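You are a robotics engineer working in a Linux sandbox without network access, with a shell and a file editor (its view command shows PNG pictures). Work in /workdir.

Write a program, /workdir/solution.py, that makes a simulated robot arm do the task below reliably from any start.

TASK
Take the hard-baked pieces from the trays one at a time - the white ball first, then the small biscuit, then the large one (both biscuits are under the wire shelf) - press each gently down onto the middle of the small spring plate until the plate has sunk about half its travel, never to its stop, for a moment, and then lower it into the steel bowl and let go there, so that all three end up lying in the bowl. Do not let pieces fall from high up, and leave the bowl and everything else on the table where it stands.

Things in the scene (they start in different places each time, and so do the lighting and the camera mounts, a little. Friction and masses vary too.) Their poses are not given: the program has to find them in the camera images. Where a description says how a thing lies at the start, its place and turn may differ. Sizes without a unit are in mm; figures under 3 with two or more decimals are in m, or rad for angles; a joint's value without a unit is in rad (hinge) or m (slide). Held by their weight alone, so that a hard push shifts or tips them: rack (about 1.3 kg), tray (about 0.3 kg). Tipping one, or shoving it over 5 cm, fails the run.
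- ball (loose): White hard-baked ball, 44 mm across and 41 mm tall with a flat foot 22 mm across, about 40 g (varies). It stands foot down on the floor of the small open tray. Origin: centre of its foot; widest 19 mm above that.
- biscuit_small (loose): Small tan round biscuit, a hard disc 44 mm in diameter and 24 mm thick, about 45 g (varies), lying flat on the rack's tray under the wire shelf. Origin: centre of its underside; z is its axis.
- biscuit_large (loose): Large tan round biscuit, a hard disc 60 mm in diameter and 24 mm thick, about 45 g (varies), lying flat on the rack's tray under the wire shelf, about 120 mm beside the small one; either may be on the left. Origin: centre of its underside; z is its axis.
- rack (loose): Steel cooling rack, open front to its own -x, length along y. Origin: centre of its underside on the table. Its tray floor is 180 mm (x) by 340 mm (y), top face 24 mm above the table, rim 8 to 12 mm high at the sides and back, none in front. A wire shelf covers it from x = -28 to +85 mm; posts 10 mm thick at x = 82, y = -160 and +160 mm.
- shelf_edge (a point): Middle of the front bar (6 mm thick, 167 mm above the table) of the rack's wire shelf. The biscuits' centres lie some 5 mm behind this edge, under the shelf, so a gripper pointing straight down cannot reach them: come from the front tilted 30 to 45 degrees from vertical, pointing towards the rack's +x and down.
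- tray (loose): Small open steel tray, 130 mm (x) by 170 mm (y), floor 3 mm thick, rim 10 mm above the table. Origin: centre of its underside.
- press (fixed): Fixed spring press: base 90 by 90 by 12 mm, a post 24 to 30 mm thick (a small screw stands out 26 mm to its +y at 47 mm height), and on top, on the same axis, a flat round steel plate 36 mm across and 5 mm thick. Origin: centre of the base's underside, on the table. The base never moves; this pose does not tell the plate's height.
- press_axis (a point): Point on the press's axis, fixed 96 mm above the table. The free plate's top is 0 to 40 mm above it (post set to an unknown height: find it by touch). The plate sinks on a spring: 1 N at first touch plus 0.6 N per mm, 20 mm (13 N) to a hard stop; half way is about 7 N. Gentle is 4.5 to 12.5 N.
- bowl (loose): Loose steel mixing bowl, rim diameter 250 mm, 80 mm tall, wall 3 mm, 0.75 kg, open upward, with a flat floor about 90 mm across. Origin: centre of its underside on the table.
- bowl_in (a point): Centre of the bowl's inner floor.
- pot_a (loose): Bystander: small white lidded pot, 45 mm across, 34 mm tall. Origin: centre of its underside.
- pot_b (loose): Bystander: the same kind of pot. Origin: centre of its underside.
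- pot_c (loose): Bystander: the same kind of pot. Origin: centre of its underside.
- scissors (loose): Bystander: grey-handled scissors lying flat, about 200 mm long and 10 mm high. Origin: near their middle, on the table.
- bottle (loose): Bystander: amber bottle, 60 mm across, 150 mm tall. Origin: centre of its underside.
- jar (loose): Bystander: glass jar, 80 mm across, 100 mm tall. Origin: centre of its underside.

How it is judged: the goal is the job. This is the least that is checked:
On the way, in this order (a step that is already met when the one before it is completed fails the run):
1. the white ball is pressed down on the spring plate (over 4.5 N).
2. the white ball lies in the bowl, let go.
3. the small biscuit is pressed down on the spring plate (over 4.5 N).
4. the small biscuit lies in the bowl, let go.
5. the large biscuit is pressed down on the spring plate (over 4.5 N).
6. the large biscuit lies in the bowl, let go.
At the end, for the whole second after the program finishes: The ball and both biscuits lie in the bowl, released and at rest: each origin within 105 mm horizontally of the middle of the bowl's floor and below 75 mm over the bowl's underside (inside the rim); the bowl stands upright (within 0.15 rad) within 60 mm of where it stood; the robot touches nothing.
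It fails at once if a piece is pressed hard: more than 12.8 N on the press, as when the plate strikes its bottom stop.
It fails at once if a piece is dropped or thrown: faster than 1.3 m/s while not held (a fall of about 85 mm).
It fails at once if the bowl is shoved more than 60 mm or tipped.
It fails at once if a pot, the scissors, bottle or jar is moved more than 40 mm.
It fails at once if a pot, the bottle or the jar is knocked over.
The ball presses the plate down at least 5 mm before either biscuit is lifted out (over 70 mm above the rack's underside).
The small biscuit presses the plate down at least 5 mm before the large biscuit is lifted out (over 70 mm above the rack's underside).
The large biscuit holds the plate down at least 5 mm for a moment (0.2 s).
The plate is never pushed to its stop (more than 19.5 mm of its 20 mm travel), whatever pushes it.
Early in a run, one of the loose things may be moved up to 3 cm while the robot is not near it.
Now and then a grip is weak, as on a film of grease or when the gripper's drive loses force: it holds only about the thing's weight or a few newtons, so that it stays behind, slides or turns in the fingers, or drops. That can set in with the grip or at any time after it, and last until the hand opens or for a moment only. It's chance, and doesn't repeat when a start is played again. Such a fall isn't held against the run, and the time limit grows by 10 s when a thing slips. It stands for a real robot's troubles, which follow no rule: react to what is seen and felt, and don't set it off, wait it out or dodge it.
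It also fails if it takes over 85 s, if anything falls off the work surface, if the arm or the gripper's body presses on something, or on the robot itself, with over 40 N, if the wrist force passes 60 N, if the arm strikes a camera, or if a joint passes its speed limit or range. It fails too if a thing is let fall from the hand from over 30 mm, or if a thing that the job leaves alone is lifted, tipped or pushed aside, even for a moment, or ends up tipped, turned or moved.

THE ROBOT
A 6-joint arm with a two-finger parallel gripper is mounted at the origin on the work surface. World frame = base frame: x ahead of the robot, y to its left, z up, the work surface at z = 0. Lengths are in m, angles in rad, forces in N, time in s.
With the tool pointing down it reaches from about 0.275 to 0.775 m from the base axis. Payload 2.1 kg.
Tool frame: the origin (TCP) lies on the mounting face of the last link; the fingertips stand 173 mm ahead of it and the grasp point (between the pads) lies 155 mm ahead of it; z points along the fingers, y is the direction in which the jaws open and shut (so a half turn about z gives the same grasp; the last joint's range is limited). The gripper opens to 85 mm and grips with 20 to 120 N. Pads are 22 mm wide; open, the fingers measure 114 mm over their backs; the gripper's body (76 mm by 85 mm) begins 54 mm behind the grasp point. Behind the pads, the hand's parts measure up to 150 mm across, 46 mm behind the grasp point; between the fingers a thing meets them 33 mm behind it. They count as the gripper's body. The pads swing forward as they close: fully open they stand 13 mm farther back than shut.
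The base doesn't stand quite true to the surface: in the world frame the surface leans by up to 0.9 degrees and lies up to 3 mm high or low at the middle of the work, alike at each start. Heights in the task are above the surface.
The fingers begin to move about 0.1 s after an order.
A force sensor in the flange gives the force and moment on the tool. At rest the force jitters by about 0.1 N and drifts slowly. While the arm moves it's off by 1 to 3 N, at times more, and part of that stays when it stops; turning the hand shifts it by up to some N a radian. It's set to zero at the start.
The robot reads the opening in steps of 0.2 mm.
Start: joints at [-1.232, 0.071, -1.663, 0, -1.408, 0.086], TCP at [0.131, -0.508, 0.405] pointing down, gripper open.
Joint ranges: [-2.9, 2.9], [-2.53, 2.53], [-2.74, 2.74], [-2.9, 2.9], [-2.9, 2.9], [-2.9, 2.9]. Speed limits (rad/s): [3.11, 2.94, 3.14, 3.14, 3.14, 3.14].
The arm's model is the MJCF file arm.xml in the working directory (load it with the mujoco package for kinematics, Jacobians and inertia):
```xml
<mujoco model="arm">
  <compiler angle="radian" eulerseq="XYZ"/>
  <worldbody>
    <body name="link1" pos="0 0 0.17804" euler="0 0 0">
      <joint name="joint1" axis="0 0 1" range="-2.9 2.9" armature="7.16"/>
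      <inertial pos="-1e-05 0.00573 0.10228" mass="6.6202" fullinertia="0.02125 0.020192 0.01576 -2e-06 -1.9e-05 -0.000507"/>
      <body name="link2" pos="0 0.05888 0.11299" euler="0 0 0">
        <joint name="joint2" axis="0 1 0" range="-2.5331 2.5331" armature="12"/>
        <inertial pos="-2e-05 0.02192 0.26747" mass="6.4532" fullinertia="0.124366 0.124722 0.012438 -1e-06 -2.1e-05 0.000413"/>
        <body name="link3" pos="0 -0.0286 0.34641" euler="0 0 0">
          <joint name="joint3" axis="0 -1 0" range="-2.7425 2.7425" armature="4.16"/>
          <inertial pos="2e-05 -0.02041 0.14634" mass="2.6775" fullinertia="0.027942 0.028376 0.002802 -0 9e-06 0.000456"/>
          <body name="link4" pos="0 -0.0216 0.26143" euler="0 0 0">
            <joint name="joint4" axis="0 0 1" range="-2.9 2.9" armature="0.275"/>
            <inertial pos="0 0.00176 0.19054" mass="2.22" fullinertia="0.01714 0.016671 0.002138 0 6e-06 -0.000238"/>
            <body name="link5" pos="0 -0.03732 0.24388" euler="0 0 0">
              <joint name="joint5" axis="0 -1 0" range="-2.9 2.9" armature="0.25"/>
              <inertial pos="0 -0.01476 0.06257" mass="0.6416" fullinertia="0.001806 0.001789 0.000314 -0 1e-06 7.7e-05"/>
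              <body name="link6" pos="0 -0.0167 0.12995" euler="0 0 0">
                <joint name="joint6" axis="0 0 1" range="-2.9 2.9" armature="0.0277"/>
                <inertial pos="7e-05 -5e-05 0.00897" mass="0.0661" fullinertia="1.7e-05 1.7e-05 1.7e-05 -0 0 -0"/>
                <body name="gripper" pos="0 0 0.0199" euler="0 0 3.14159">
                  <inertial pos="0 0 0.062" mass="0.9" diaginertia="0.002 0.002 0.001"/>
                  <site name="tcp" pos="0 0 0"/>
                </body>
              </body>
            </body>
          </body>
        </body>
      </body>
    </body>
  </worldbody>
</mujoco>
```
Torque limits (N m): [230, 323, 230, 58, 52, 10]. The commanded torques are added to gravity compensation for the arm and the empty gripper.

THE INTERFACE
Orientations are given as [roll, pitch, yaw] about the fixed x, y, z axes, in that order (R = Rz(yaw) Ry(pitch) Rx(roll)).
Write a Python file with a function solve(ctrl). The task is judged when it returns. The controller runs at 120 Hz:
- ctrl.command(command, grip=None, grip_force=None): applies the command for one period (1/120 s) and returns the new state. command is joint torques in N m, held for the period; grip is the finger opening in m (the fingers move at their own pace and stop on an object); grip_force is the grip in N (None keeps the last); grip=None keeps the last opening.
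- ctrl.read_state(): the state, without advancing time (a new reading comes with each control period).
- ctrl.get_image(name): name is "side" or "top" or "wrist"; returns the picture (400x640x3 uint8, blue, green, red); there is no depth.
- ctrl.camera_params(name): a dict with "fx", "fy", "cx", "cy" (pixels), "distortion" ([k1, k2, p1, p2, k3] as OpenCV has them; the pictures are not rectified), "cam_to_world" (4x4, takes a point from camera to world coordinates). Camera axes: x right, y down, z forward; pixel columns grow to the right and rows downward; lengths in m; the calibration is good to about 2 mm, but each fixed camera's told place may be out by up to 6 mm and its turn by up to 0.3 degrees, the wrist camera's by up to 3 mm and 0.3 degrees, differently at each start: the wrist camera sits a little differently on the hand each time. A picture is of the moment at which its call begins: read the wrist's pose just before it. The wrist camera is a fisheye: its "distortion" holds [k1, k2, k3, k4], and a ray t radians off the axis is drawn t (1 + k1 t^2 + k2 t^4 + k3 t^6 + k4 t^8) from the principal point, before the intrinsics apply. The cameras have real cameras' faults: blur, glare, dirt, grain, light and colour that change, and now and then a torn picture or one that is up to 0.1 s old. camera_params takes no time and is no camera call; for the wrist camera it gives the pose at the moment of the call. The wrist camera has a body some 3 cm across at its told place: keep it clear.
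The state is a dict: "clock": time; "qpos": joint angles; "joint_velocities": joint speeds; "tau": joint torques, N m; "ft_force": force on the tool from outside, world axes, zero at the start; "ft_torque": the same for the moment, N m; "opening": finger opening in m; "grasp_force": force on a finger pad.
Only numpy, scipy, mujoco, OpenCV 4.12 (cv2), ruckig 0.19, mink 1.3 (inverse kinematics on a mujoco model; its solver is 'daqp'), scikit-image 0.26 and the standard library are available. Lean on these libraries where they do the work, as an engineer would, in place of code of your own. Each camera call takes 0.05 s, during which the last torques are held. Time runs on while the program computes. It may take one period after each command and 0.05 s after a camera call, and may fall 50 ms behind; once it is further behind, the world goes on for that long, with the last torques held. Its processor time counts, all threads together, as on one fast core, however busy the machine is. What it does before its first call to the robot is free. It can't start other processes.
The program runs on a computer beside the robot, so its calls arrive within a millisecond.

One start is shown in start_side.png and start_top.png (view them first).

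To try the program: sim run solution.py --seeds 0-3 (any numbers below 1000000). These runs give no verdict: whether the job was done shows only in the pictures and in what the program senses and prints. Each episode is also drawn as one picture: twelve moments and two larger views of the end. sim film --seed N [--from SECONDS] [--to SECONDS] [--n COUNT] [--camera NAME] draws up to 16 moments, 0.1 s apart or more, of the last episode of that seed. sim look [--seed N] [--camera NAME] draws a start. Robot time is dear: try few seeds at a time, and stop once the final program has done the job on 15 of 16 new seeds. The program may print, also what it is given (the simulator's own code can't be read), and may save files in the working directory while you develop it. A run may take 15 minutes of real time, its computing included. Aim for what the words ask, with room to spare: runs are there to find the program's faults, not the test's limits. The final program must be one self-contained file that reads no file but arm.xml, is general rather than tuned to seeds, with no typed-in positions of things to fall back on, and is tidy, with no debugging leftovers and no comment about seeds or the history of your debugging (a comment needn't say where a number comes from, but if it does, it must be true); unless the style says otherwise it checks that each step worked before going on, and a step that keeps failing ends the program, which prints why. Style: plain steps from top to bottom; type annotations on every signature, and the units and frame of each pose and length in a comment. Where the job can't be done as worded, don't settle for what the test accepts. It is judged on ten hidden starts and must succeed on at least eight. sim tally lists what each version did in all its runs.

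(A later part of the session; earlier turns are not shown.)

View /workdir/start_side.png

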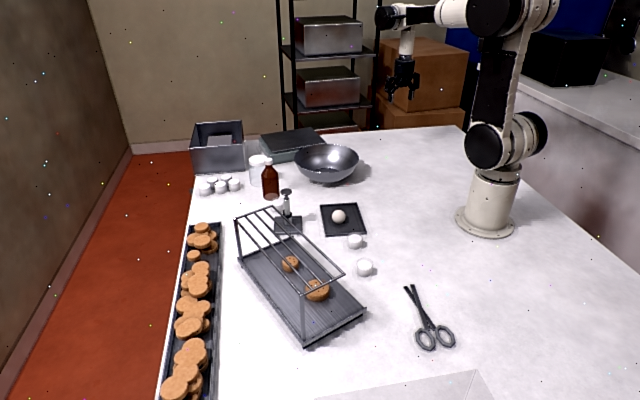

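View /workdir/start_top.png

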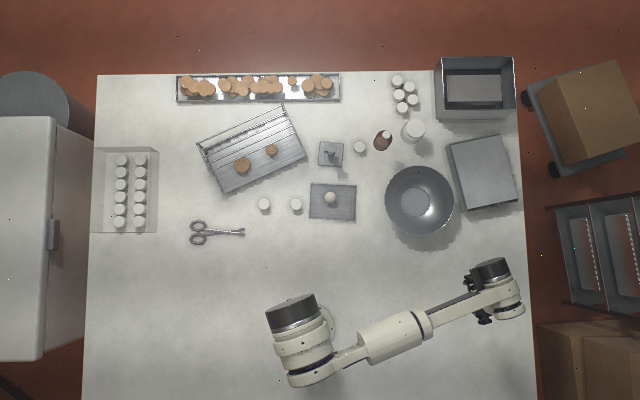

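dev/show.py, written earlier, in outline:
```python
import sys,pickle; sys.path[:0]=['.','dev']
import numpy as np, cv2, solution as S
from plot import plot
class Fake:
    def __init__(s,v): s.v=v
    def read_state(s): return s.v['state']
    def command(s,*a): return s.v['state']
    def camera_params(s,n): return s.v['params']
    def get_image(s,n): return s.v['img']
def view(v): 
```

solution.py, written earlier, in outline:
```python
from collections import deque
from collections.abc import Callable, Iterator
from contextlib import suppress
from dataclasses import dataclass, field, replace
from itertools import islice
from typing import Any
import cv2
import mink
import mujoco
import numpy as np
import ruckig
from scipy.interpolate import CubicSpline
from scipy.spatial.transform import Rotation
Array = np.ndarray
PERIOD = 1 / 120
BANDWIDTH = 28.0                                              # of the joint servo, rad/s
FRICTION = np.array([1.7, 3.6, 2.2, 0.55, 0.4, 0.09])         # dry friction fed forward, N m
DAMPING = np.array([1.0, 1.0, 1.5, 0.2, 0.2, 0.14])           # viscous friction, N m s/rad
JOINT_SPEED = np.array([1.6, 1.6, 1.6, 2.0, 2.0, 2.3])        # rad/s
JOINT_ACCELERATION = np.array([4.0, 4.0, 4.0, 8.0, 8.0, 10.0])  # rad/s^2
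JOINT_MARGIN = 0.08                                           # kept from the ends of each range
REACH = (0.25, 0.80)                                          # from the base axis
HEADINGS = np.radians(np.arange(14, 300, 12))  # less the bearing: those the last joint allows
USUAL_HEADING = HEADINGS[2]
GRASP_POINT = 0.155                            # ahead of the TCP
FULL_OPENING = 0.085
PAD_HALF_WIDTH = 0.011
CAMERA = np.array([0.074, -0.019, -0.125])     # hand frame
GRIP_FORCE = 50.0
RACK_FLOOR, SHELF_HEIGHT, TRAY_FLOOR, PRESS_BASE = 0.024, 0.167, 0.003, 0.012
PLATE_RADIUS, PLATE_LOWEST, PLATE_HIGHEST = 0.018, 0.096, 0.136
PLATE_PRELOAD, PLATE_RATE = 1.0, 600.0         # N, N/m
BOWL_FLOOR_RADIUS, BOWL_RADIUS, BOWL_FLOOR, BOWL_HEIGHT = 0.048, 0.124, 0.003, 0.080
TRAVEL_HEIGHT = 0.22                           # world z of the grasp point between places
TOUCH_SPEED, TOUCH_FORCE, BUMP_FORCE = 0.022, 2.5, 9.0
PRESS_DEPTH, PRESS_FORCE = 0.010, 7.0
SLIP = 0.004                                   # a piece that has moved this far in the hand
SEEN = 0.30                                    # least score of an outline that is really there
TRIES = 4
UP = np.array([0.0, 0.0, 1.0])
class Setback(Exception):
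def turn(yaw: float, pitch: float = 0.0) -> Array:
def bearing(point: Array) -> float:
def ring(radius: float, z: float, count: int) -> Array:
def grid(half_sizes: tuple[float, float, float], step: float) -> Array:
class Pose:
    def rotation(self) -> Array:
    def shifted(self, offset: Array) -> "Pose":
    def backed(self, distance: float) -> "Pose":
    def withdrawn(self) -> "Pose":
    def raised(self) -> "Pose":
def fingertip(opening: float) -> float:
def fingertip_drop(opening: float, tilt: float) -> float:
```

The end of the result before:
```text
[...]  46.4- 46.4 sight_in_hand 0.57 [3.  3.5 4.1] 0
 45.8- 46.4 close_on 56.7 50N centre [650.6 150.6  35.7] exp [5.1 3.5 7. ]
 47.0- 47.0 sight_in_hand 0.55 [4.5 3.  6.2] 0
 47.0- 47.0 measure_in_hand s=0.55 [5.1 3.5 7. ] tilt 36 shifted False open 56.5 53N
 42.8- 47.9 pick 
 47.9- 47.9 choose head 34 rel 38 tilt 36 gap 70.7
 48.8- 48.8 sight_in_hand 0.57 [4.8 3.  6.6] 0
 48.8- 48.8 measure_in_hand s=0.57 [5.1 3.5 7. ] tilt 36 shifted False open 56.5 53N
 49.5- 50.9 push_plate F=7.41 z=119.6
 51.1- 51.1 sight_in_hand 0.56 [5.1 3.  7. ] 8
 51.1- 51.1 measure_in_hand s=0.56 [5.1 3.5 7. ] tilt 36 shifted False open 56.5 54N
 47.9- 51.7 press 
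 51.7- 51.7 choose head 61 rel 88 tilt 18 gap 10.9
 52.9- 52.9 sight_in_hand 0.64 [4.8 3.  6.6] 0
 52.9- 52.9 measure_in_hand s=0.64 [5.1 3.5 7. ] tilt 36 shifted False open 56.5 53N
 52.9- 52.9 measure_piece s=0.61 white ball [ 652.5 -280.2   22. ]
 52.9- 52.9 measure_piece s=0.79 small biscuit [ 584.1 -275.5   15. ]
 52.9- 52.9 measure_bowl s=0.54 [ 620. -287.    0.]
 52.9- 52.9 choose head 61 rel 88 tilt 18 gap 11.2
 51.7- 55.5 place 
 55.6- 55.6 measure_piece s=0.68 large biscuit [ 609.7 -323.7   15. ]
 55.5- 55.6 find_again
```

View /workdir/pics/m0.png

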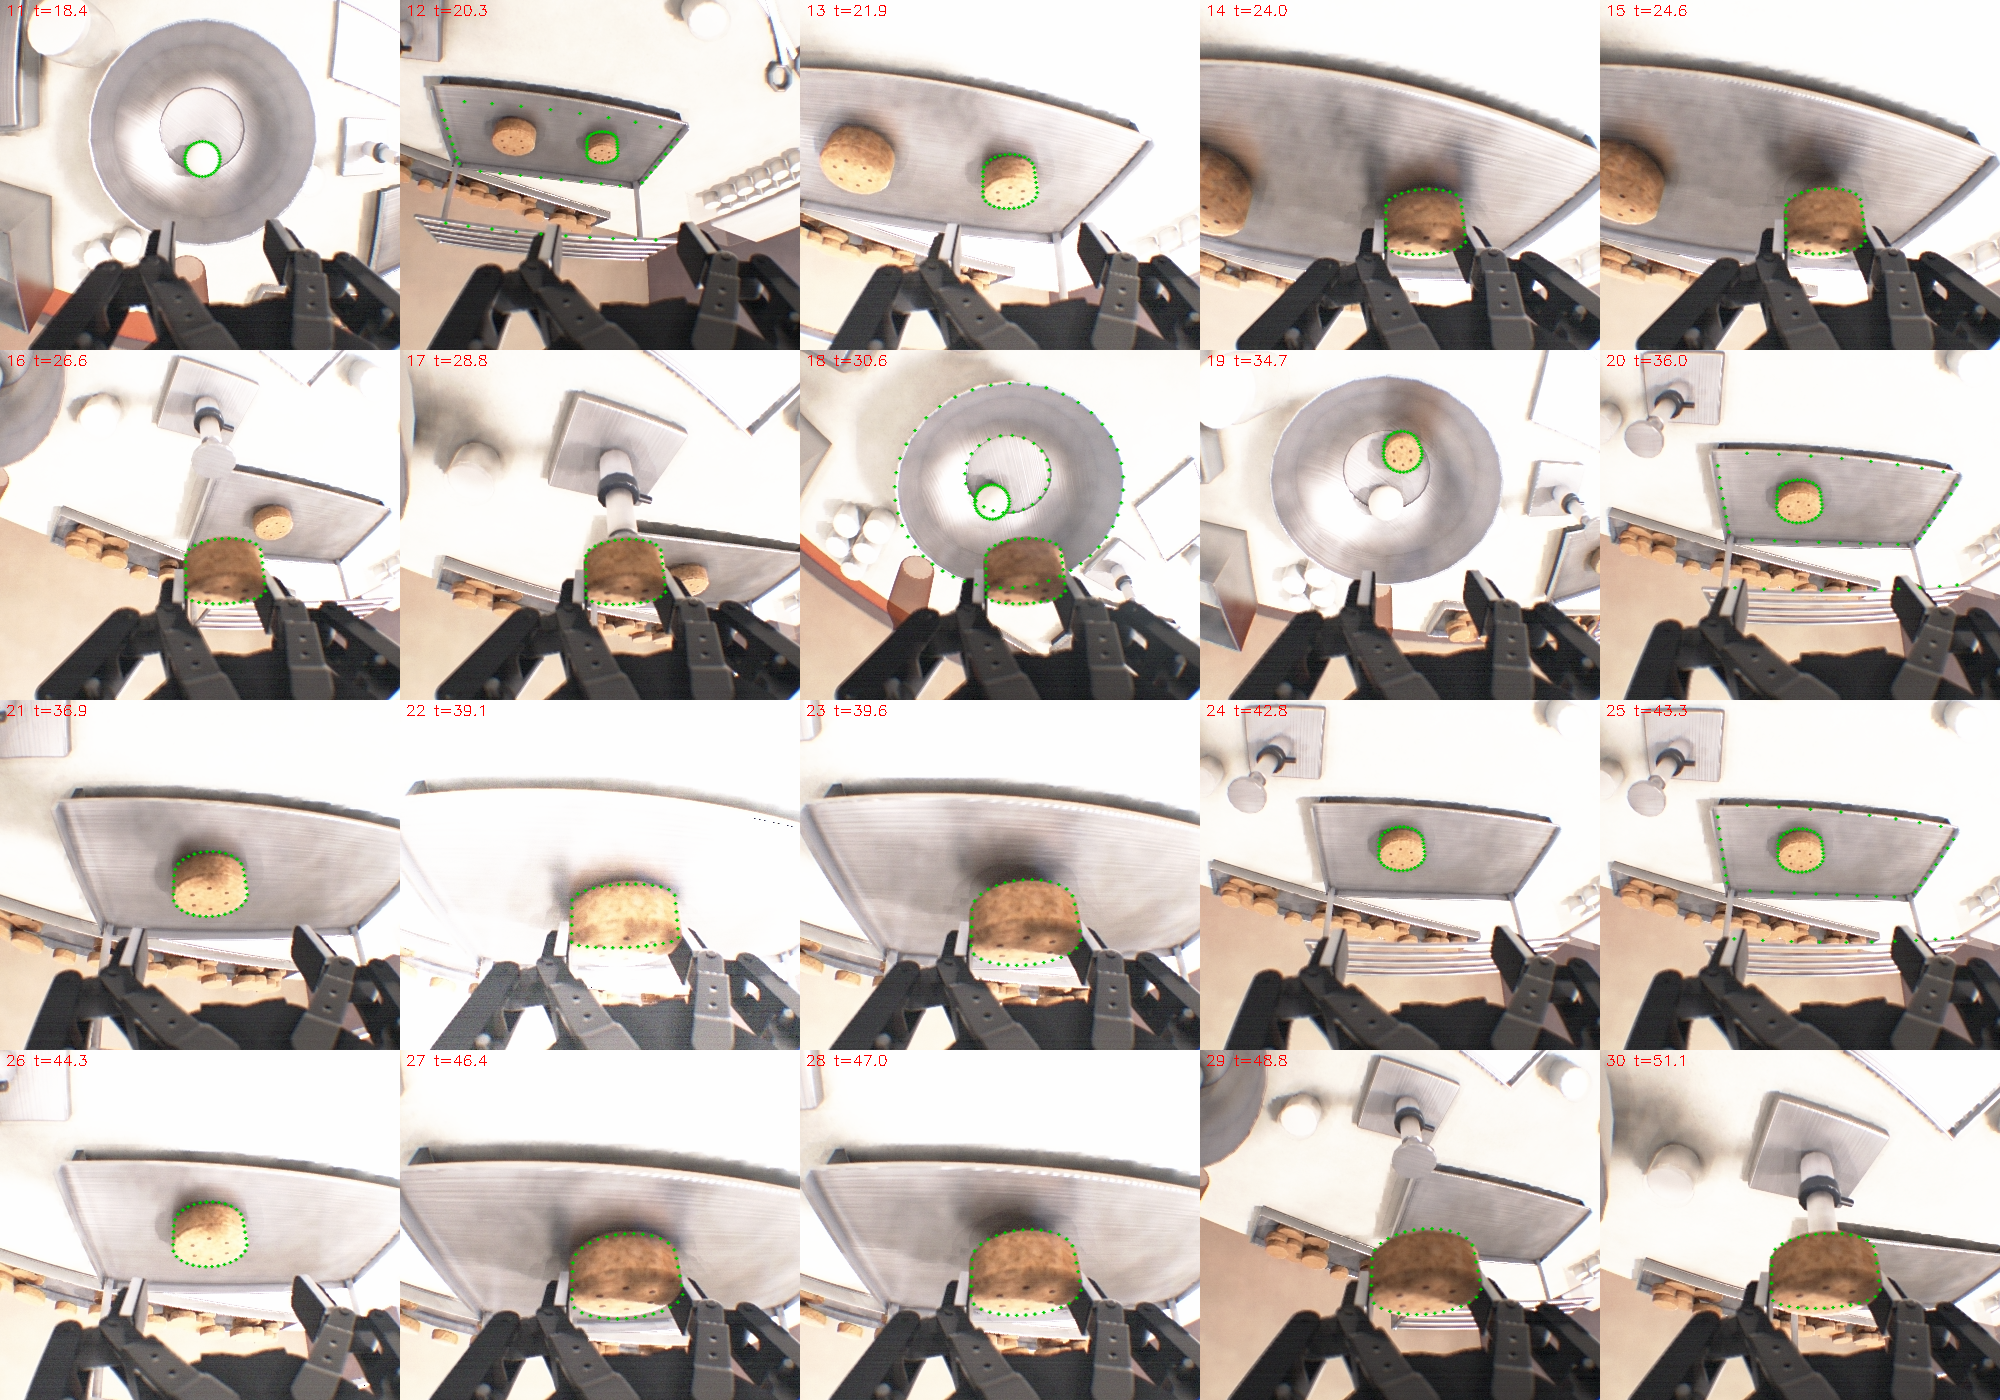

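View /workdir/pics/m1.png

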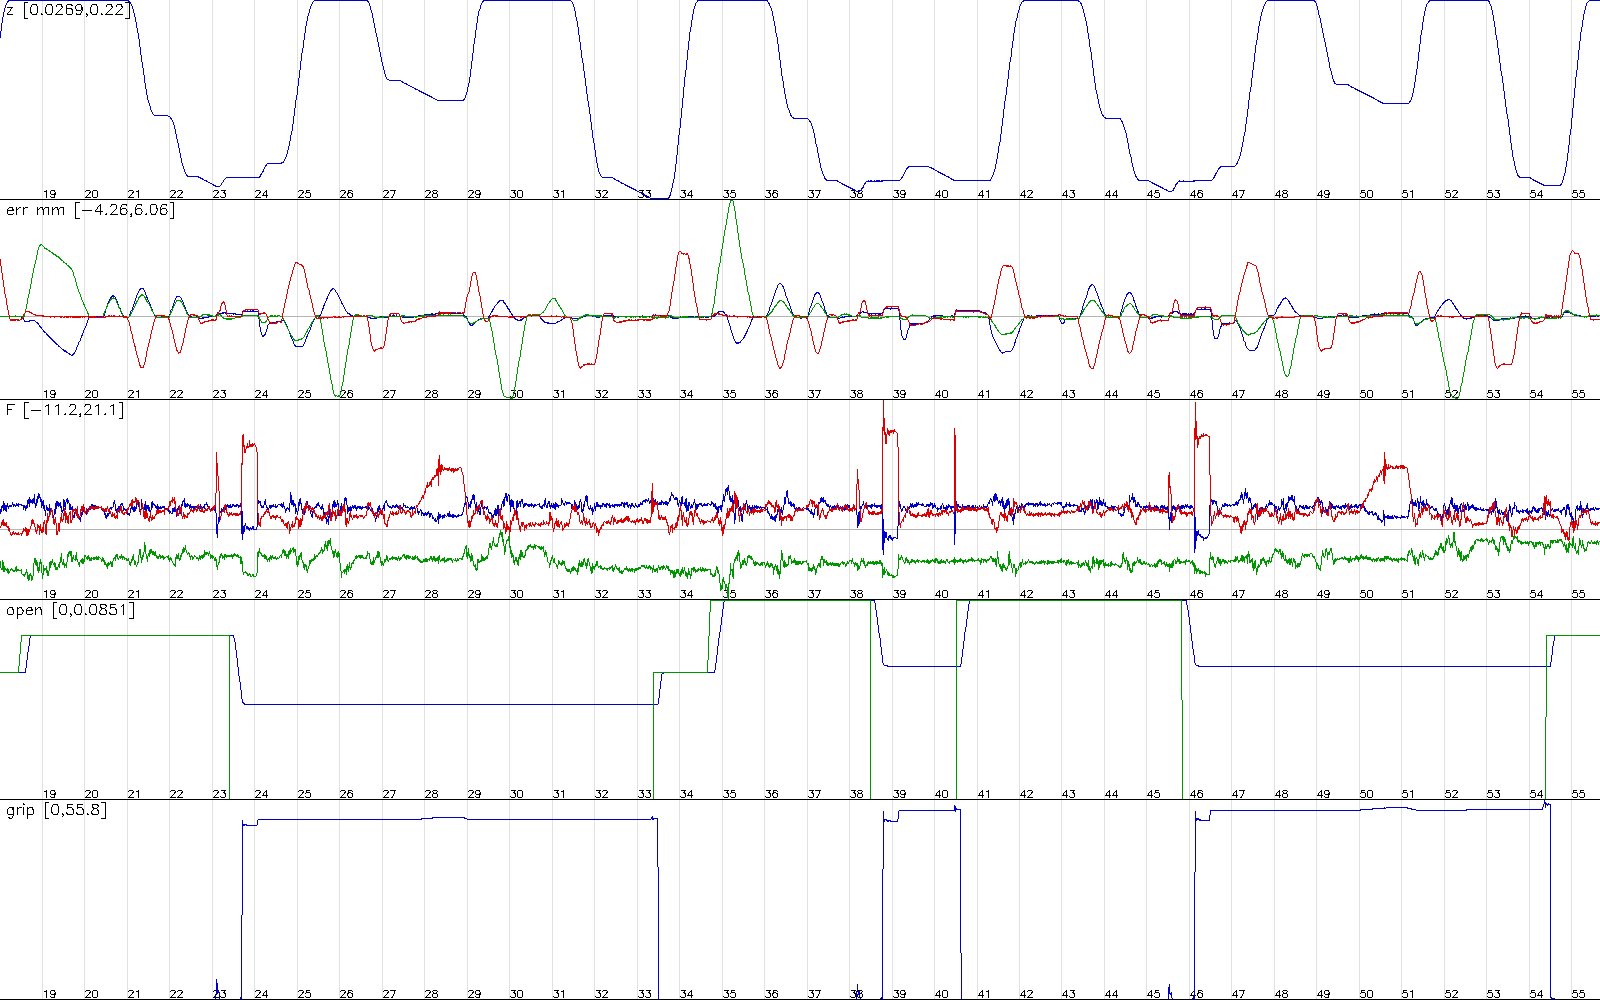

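```bash
cd /workdir; cat > dev/t1.py <<'E'
import sys; sys.path[:0]=['.','dev']
from show import *
np.set_printoptions(precision=3,suppress=True,linewidth=200)
from solution import *
def rackshape(zs,zb,hx,hy):
    m=bar([-.09,hy,.024],[-.09,-hy,.024],16)+bar([-.09,-hy,zs],[hx,-hy,zs],8)+bar([hx,-hy,zb],[hx,hy,zb],10)+bar([hx,hy,zs],[-.09,hy,zs],8)
    for y in(-.16,.16):
        for dy in(-.005,.005): m=m+bar([.082,y+dy,.04],[.082,y+dy,.16],3)
    return m+bar([-.028,-.16,.164],[-.028,.16,.164],10)
ims=[]
for k in(75474,57982):
    D=load(k)
    print([ (int(np.median(v['img'][340:,280:420])),int(np.median(v['img']))) for v in D['views'][2:]])
    last={f['call']:f for f in D['fits']}
    for f in last.values():
        if f['by']!='measure_rack': continue
        v=D['views'][f['views'][0]]; V=view(v); y0=.42 if k==75474 else .97
        yaws=y0+np.radians(np.arange(-9,10,1.5))
        for a in((.033,.034,.09,.17),(.035,.037,.092,.172)):
            sh=[rackshape(*a).turned(turn(y)) for y in yaws]; s,i,o=locate([V],sh,f['origin'],.039); print(k,round(s,2),np.degrees(yaws[i]).round(1),o*1e3)
        im=cv2.resize(v['img'],None,fx=2,fy=2,interpolation=cv2.INTER_CUBIC)
        for u in V.project(sh[i].points+o): cv2.circle(im,tuple((u*2+.5).astype(int).tolist()),2,(0,200,0),-1)
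        ims.append(im[150:600,250:1050])
        if len(ims)==2: break
cv2.imwrite('pics/m0.png',np.vstack([np.hstack(ims[:2]),np.hstack(ims[2:4])]))
E
python dev/t1.py
```

View /workdir/pics/m0.png

```text
[(19, 144), (30, 192), (28, 217), (32, 231), (62, 254), (31, 224), (43, 234), (32, 212), (41, 178), (42, 178), (33, 166), (61, 230), (51, 191), (49, 186), (46, 215), (43, 202), (36, 192), (42, 190), (41, 194), (50, 208), (110, 254), (61, 224), (42, 194), (41, 193), (65, 237), (61, 223), (58, 221), (33, 170), (39, 187), (17, 113), (39, 189)]
75474 0.73 24.1 [649.6 207.6   0. ]
75474 0.75 24.1 [649.6 208.2   0. ]
75474 0.64 22.6 [649.  211.8   0. ]
75474 0.61 24.1 [649.6 208.8   0. ]
[(0, 52), (2, 59), (0, 48), (0, 51), (0, 44), (0, 52), (0, 54), (0, 46), (0, 53), (2, 48), (3, 48), (2, 55), (4, 54), (19, 81), (12, 65), (4, 52), (3, 54), (1, 39), (5, 52), (4, 60), (10, 71), (10, 66), (6, 58), (0, 31), (2, 54), (6, 52), (10, 62)]
57982 0.66 57.1 [517.4 333.4   0. ]
57982 0.65 57.1 [519.2 334.6   0. ]
57982 0.7 55.6 [526.4 344.8   0. ]
57982 0.71 55.6 [525.8 344.2   0. ]
```

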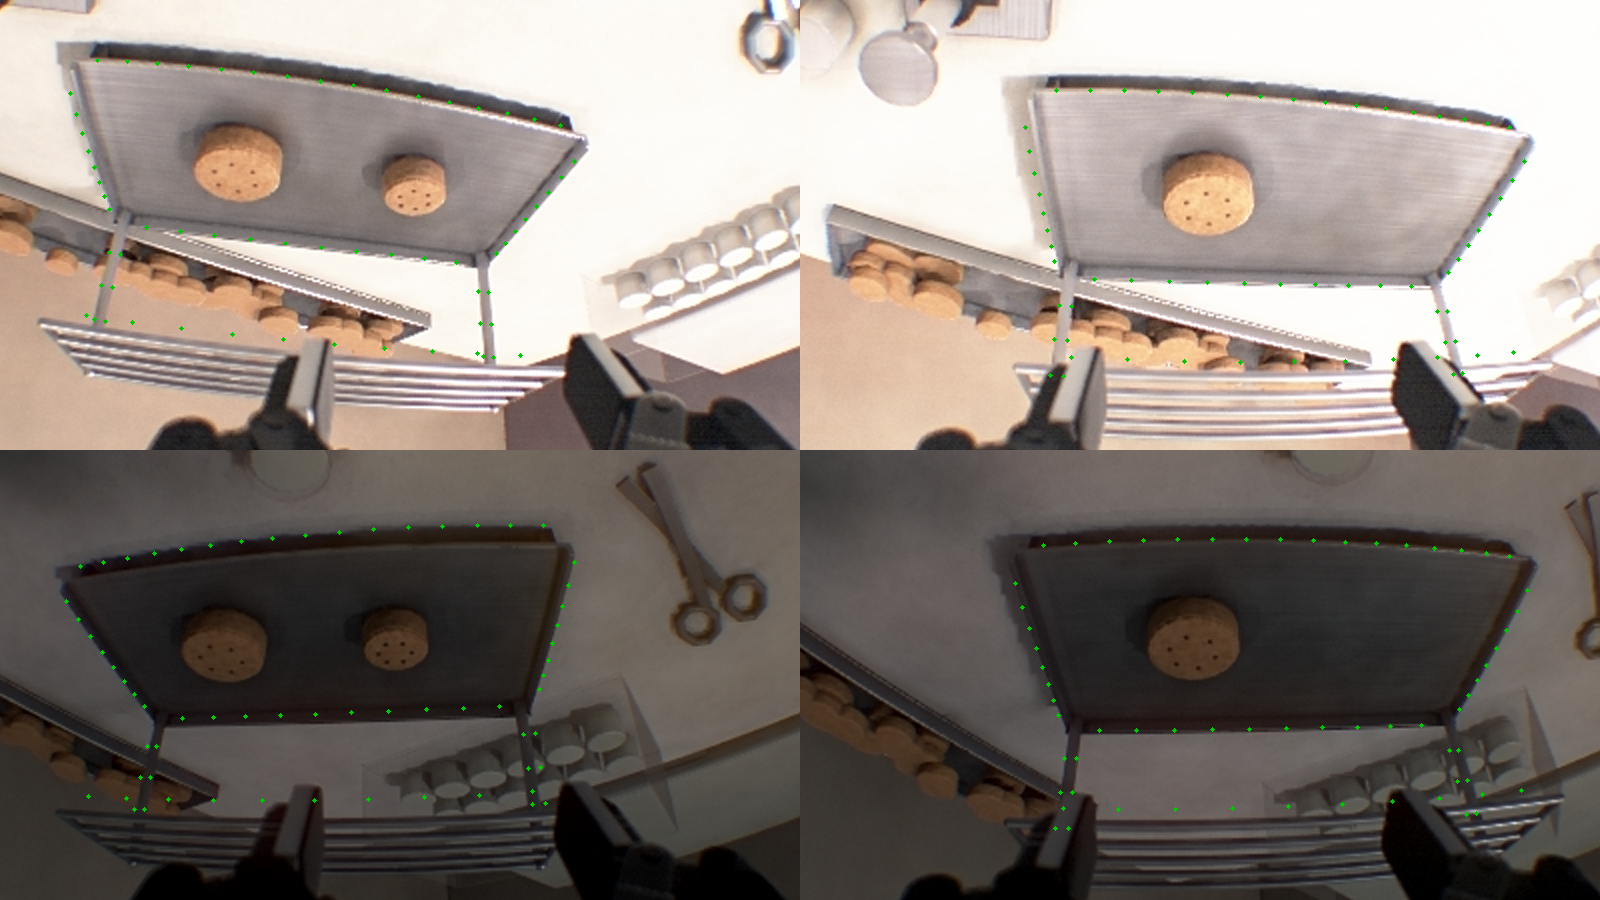

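```bash
cd /workdir; python - <<'E'
s=open('dev/t1.py').read()
s=s.replace("    return m+bar([-.028,-.16,.164],[-.028,.16,.164],10)","""    for x,z in((-.030,.165),(.087,.169)): m=m+bar([x,-.17,z],[x,.17,z],14)
    for y in(-.166,.166): m=m+bar([-.028,y,.167],[.085,y,.167],4)
    return m""").replace("[-.09,-hy,.024],16)","[-.09,-hy,.024],12)").replace("[-.09,hy,.024],[-.09,-hy,.024]","[-.09,hy,.022],[-.09,-hy,.022]")
s=s.replace("s,i,o=locate([V],sh,f['origin'],.039);","s,i,o=locate([V],sh,f['origin'],.039); s,i,o=best_fit([V],sh,o+grid((.006,.006,.006),.002));").replace("    print([ (int","    ([ (int")
open('dev/t1.py','w').write(s)
E
python dev/t1.py
```

View /workdir/pics/m0.png

```text
75474 0.69 22.6 [647.2 210.4   6. ]
75474 0.65 24.1 [649.4 205.6   4. ]
75474 0.57 22.6 [650.2 213.    0. ]
75474 0.55 22.6 [652.2 215.   -4. ]
57982 0.63 55.6 [524. 340.   6.]
57982 0.64 57.1 [525.8 339.2  -6. ]
57982 0.62 57.1 [528.6 343.2   2. ]
57982 0.6 57.1 [530.6 343.2   2. ]
```

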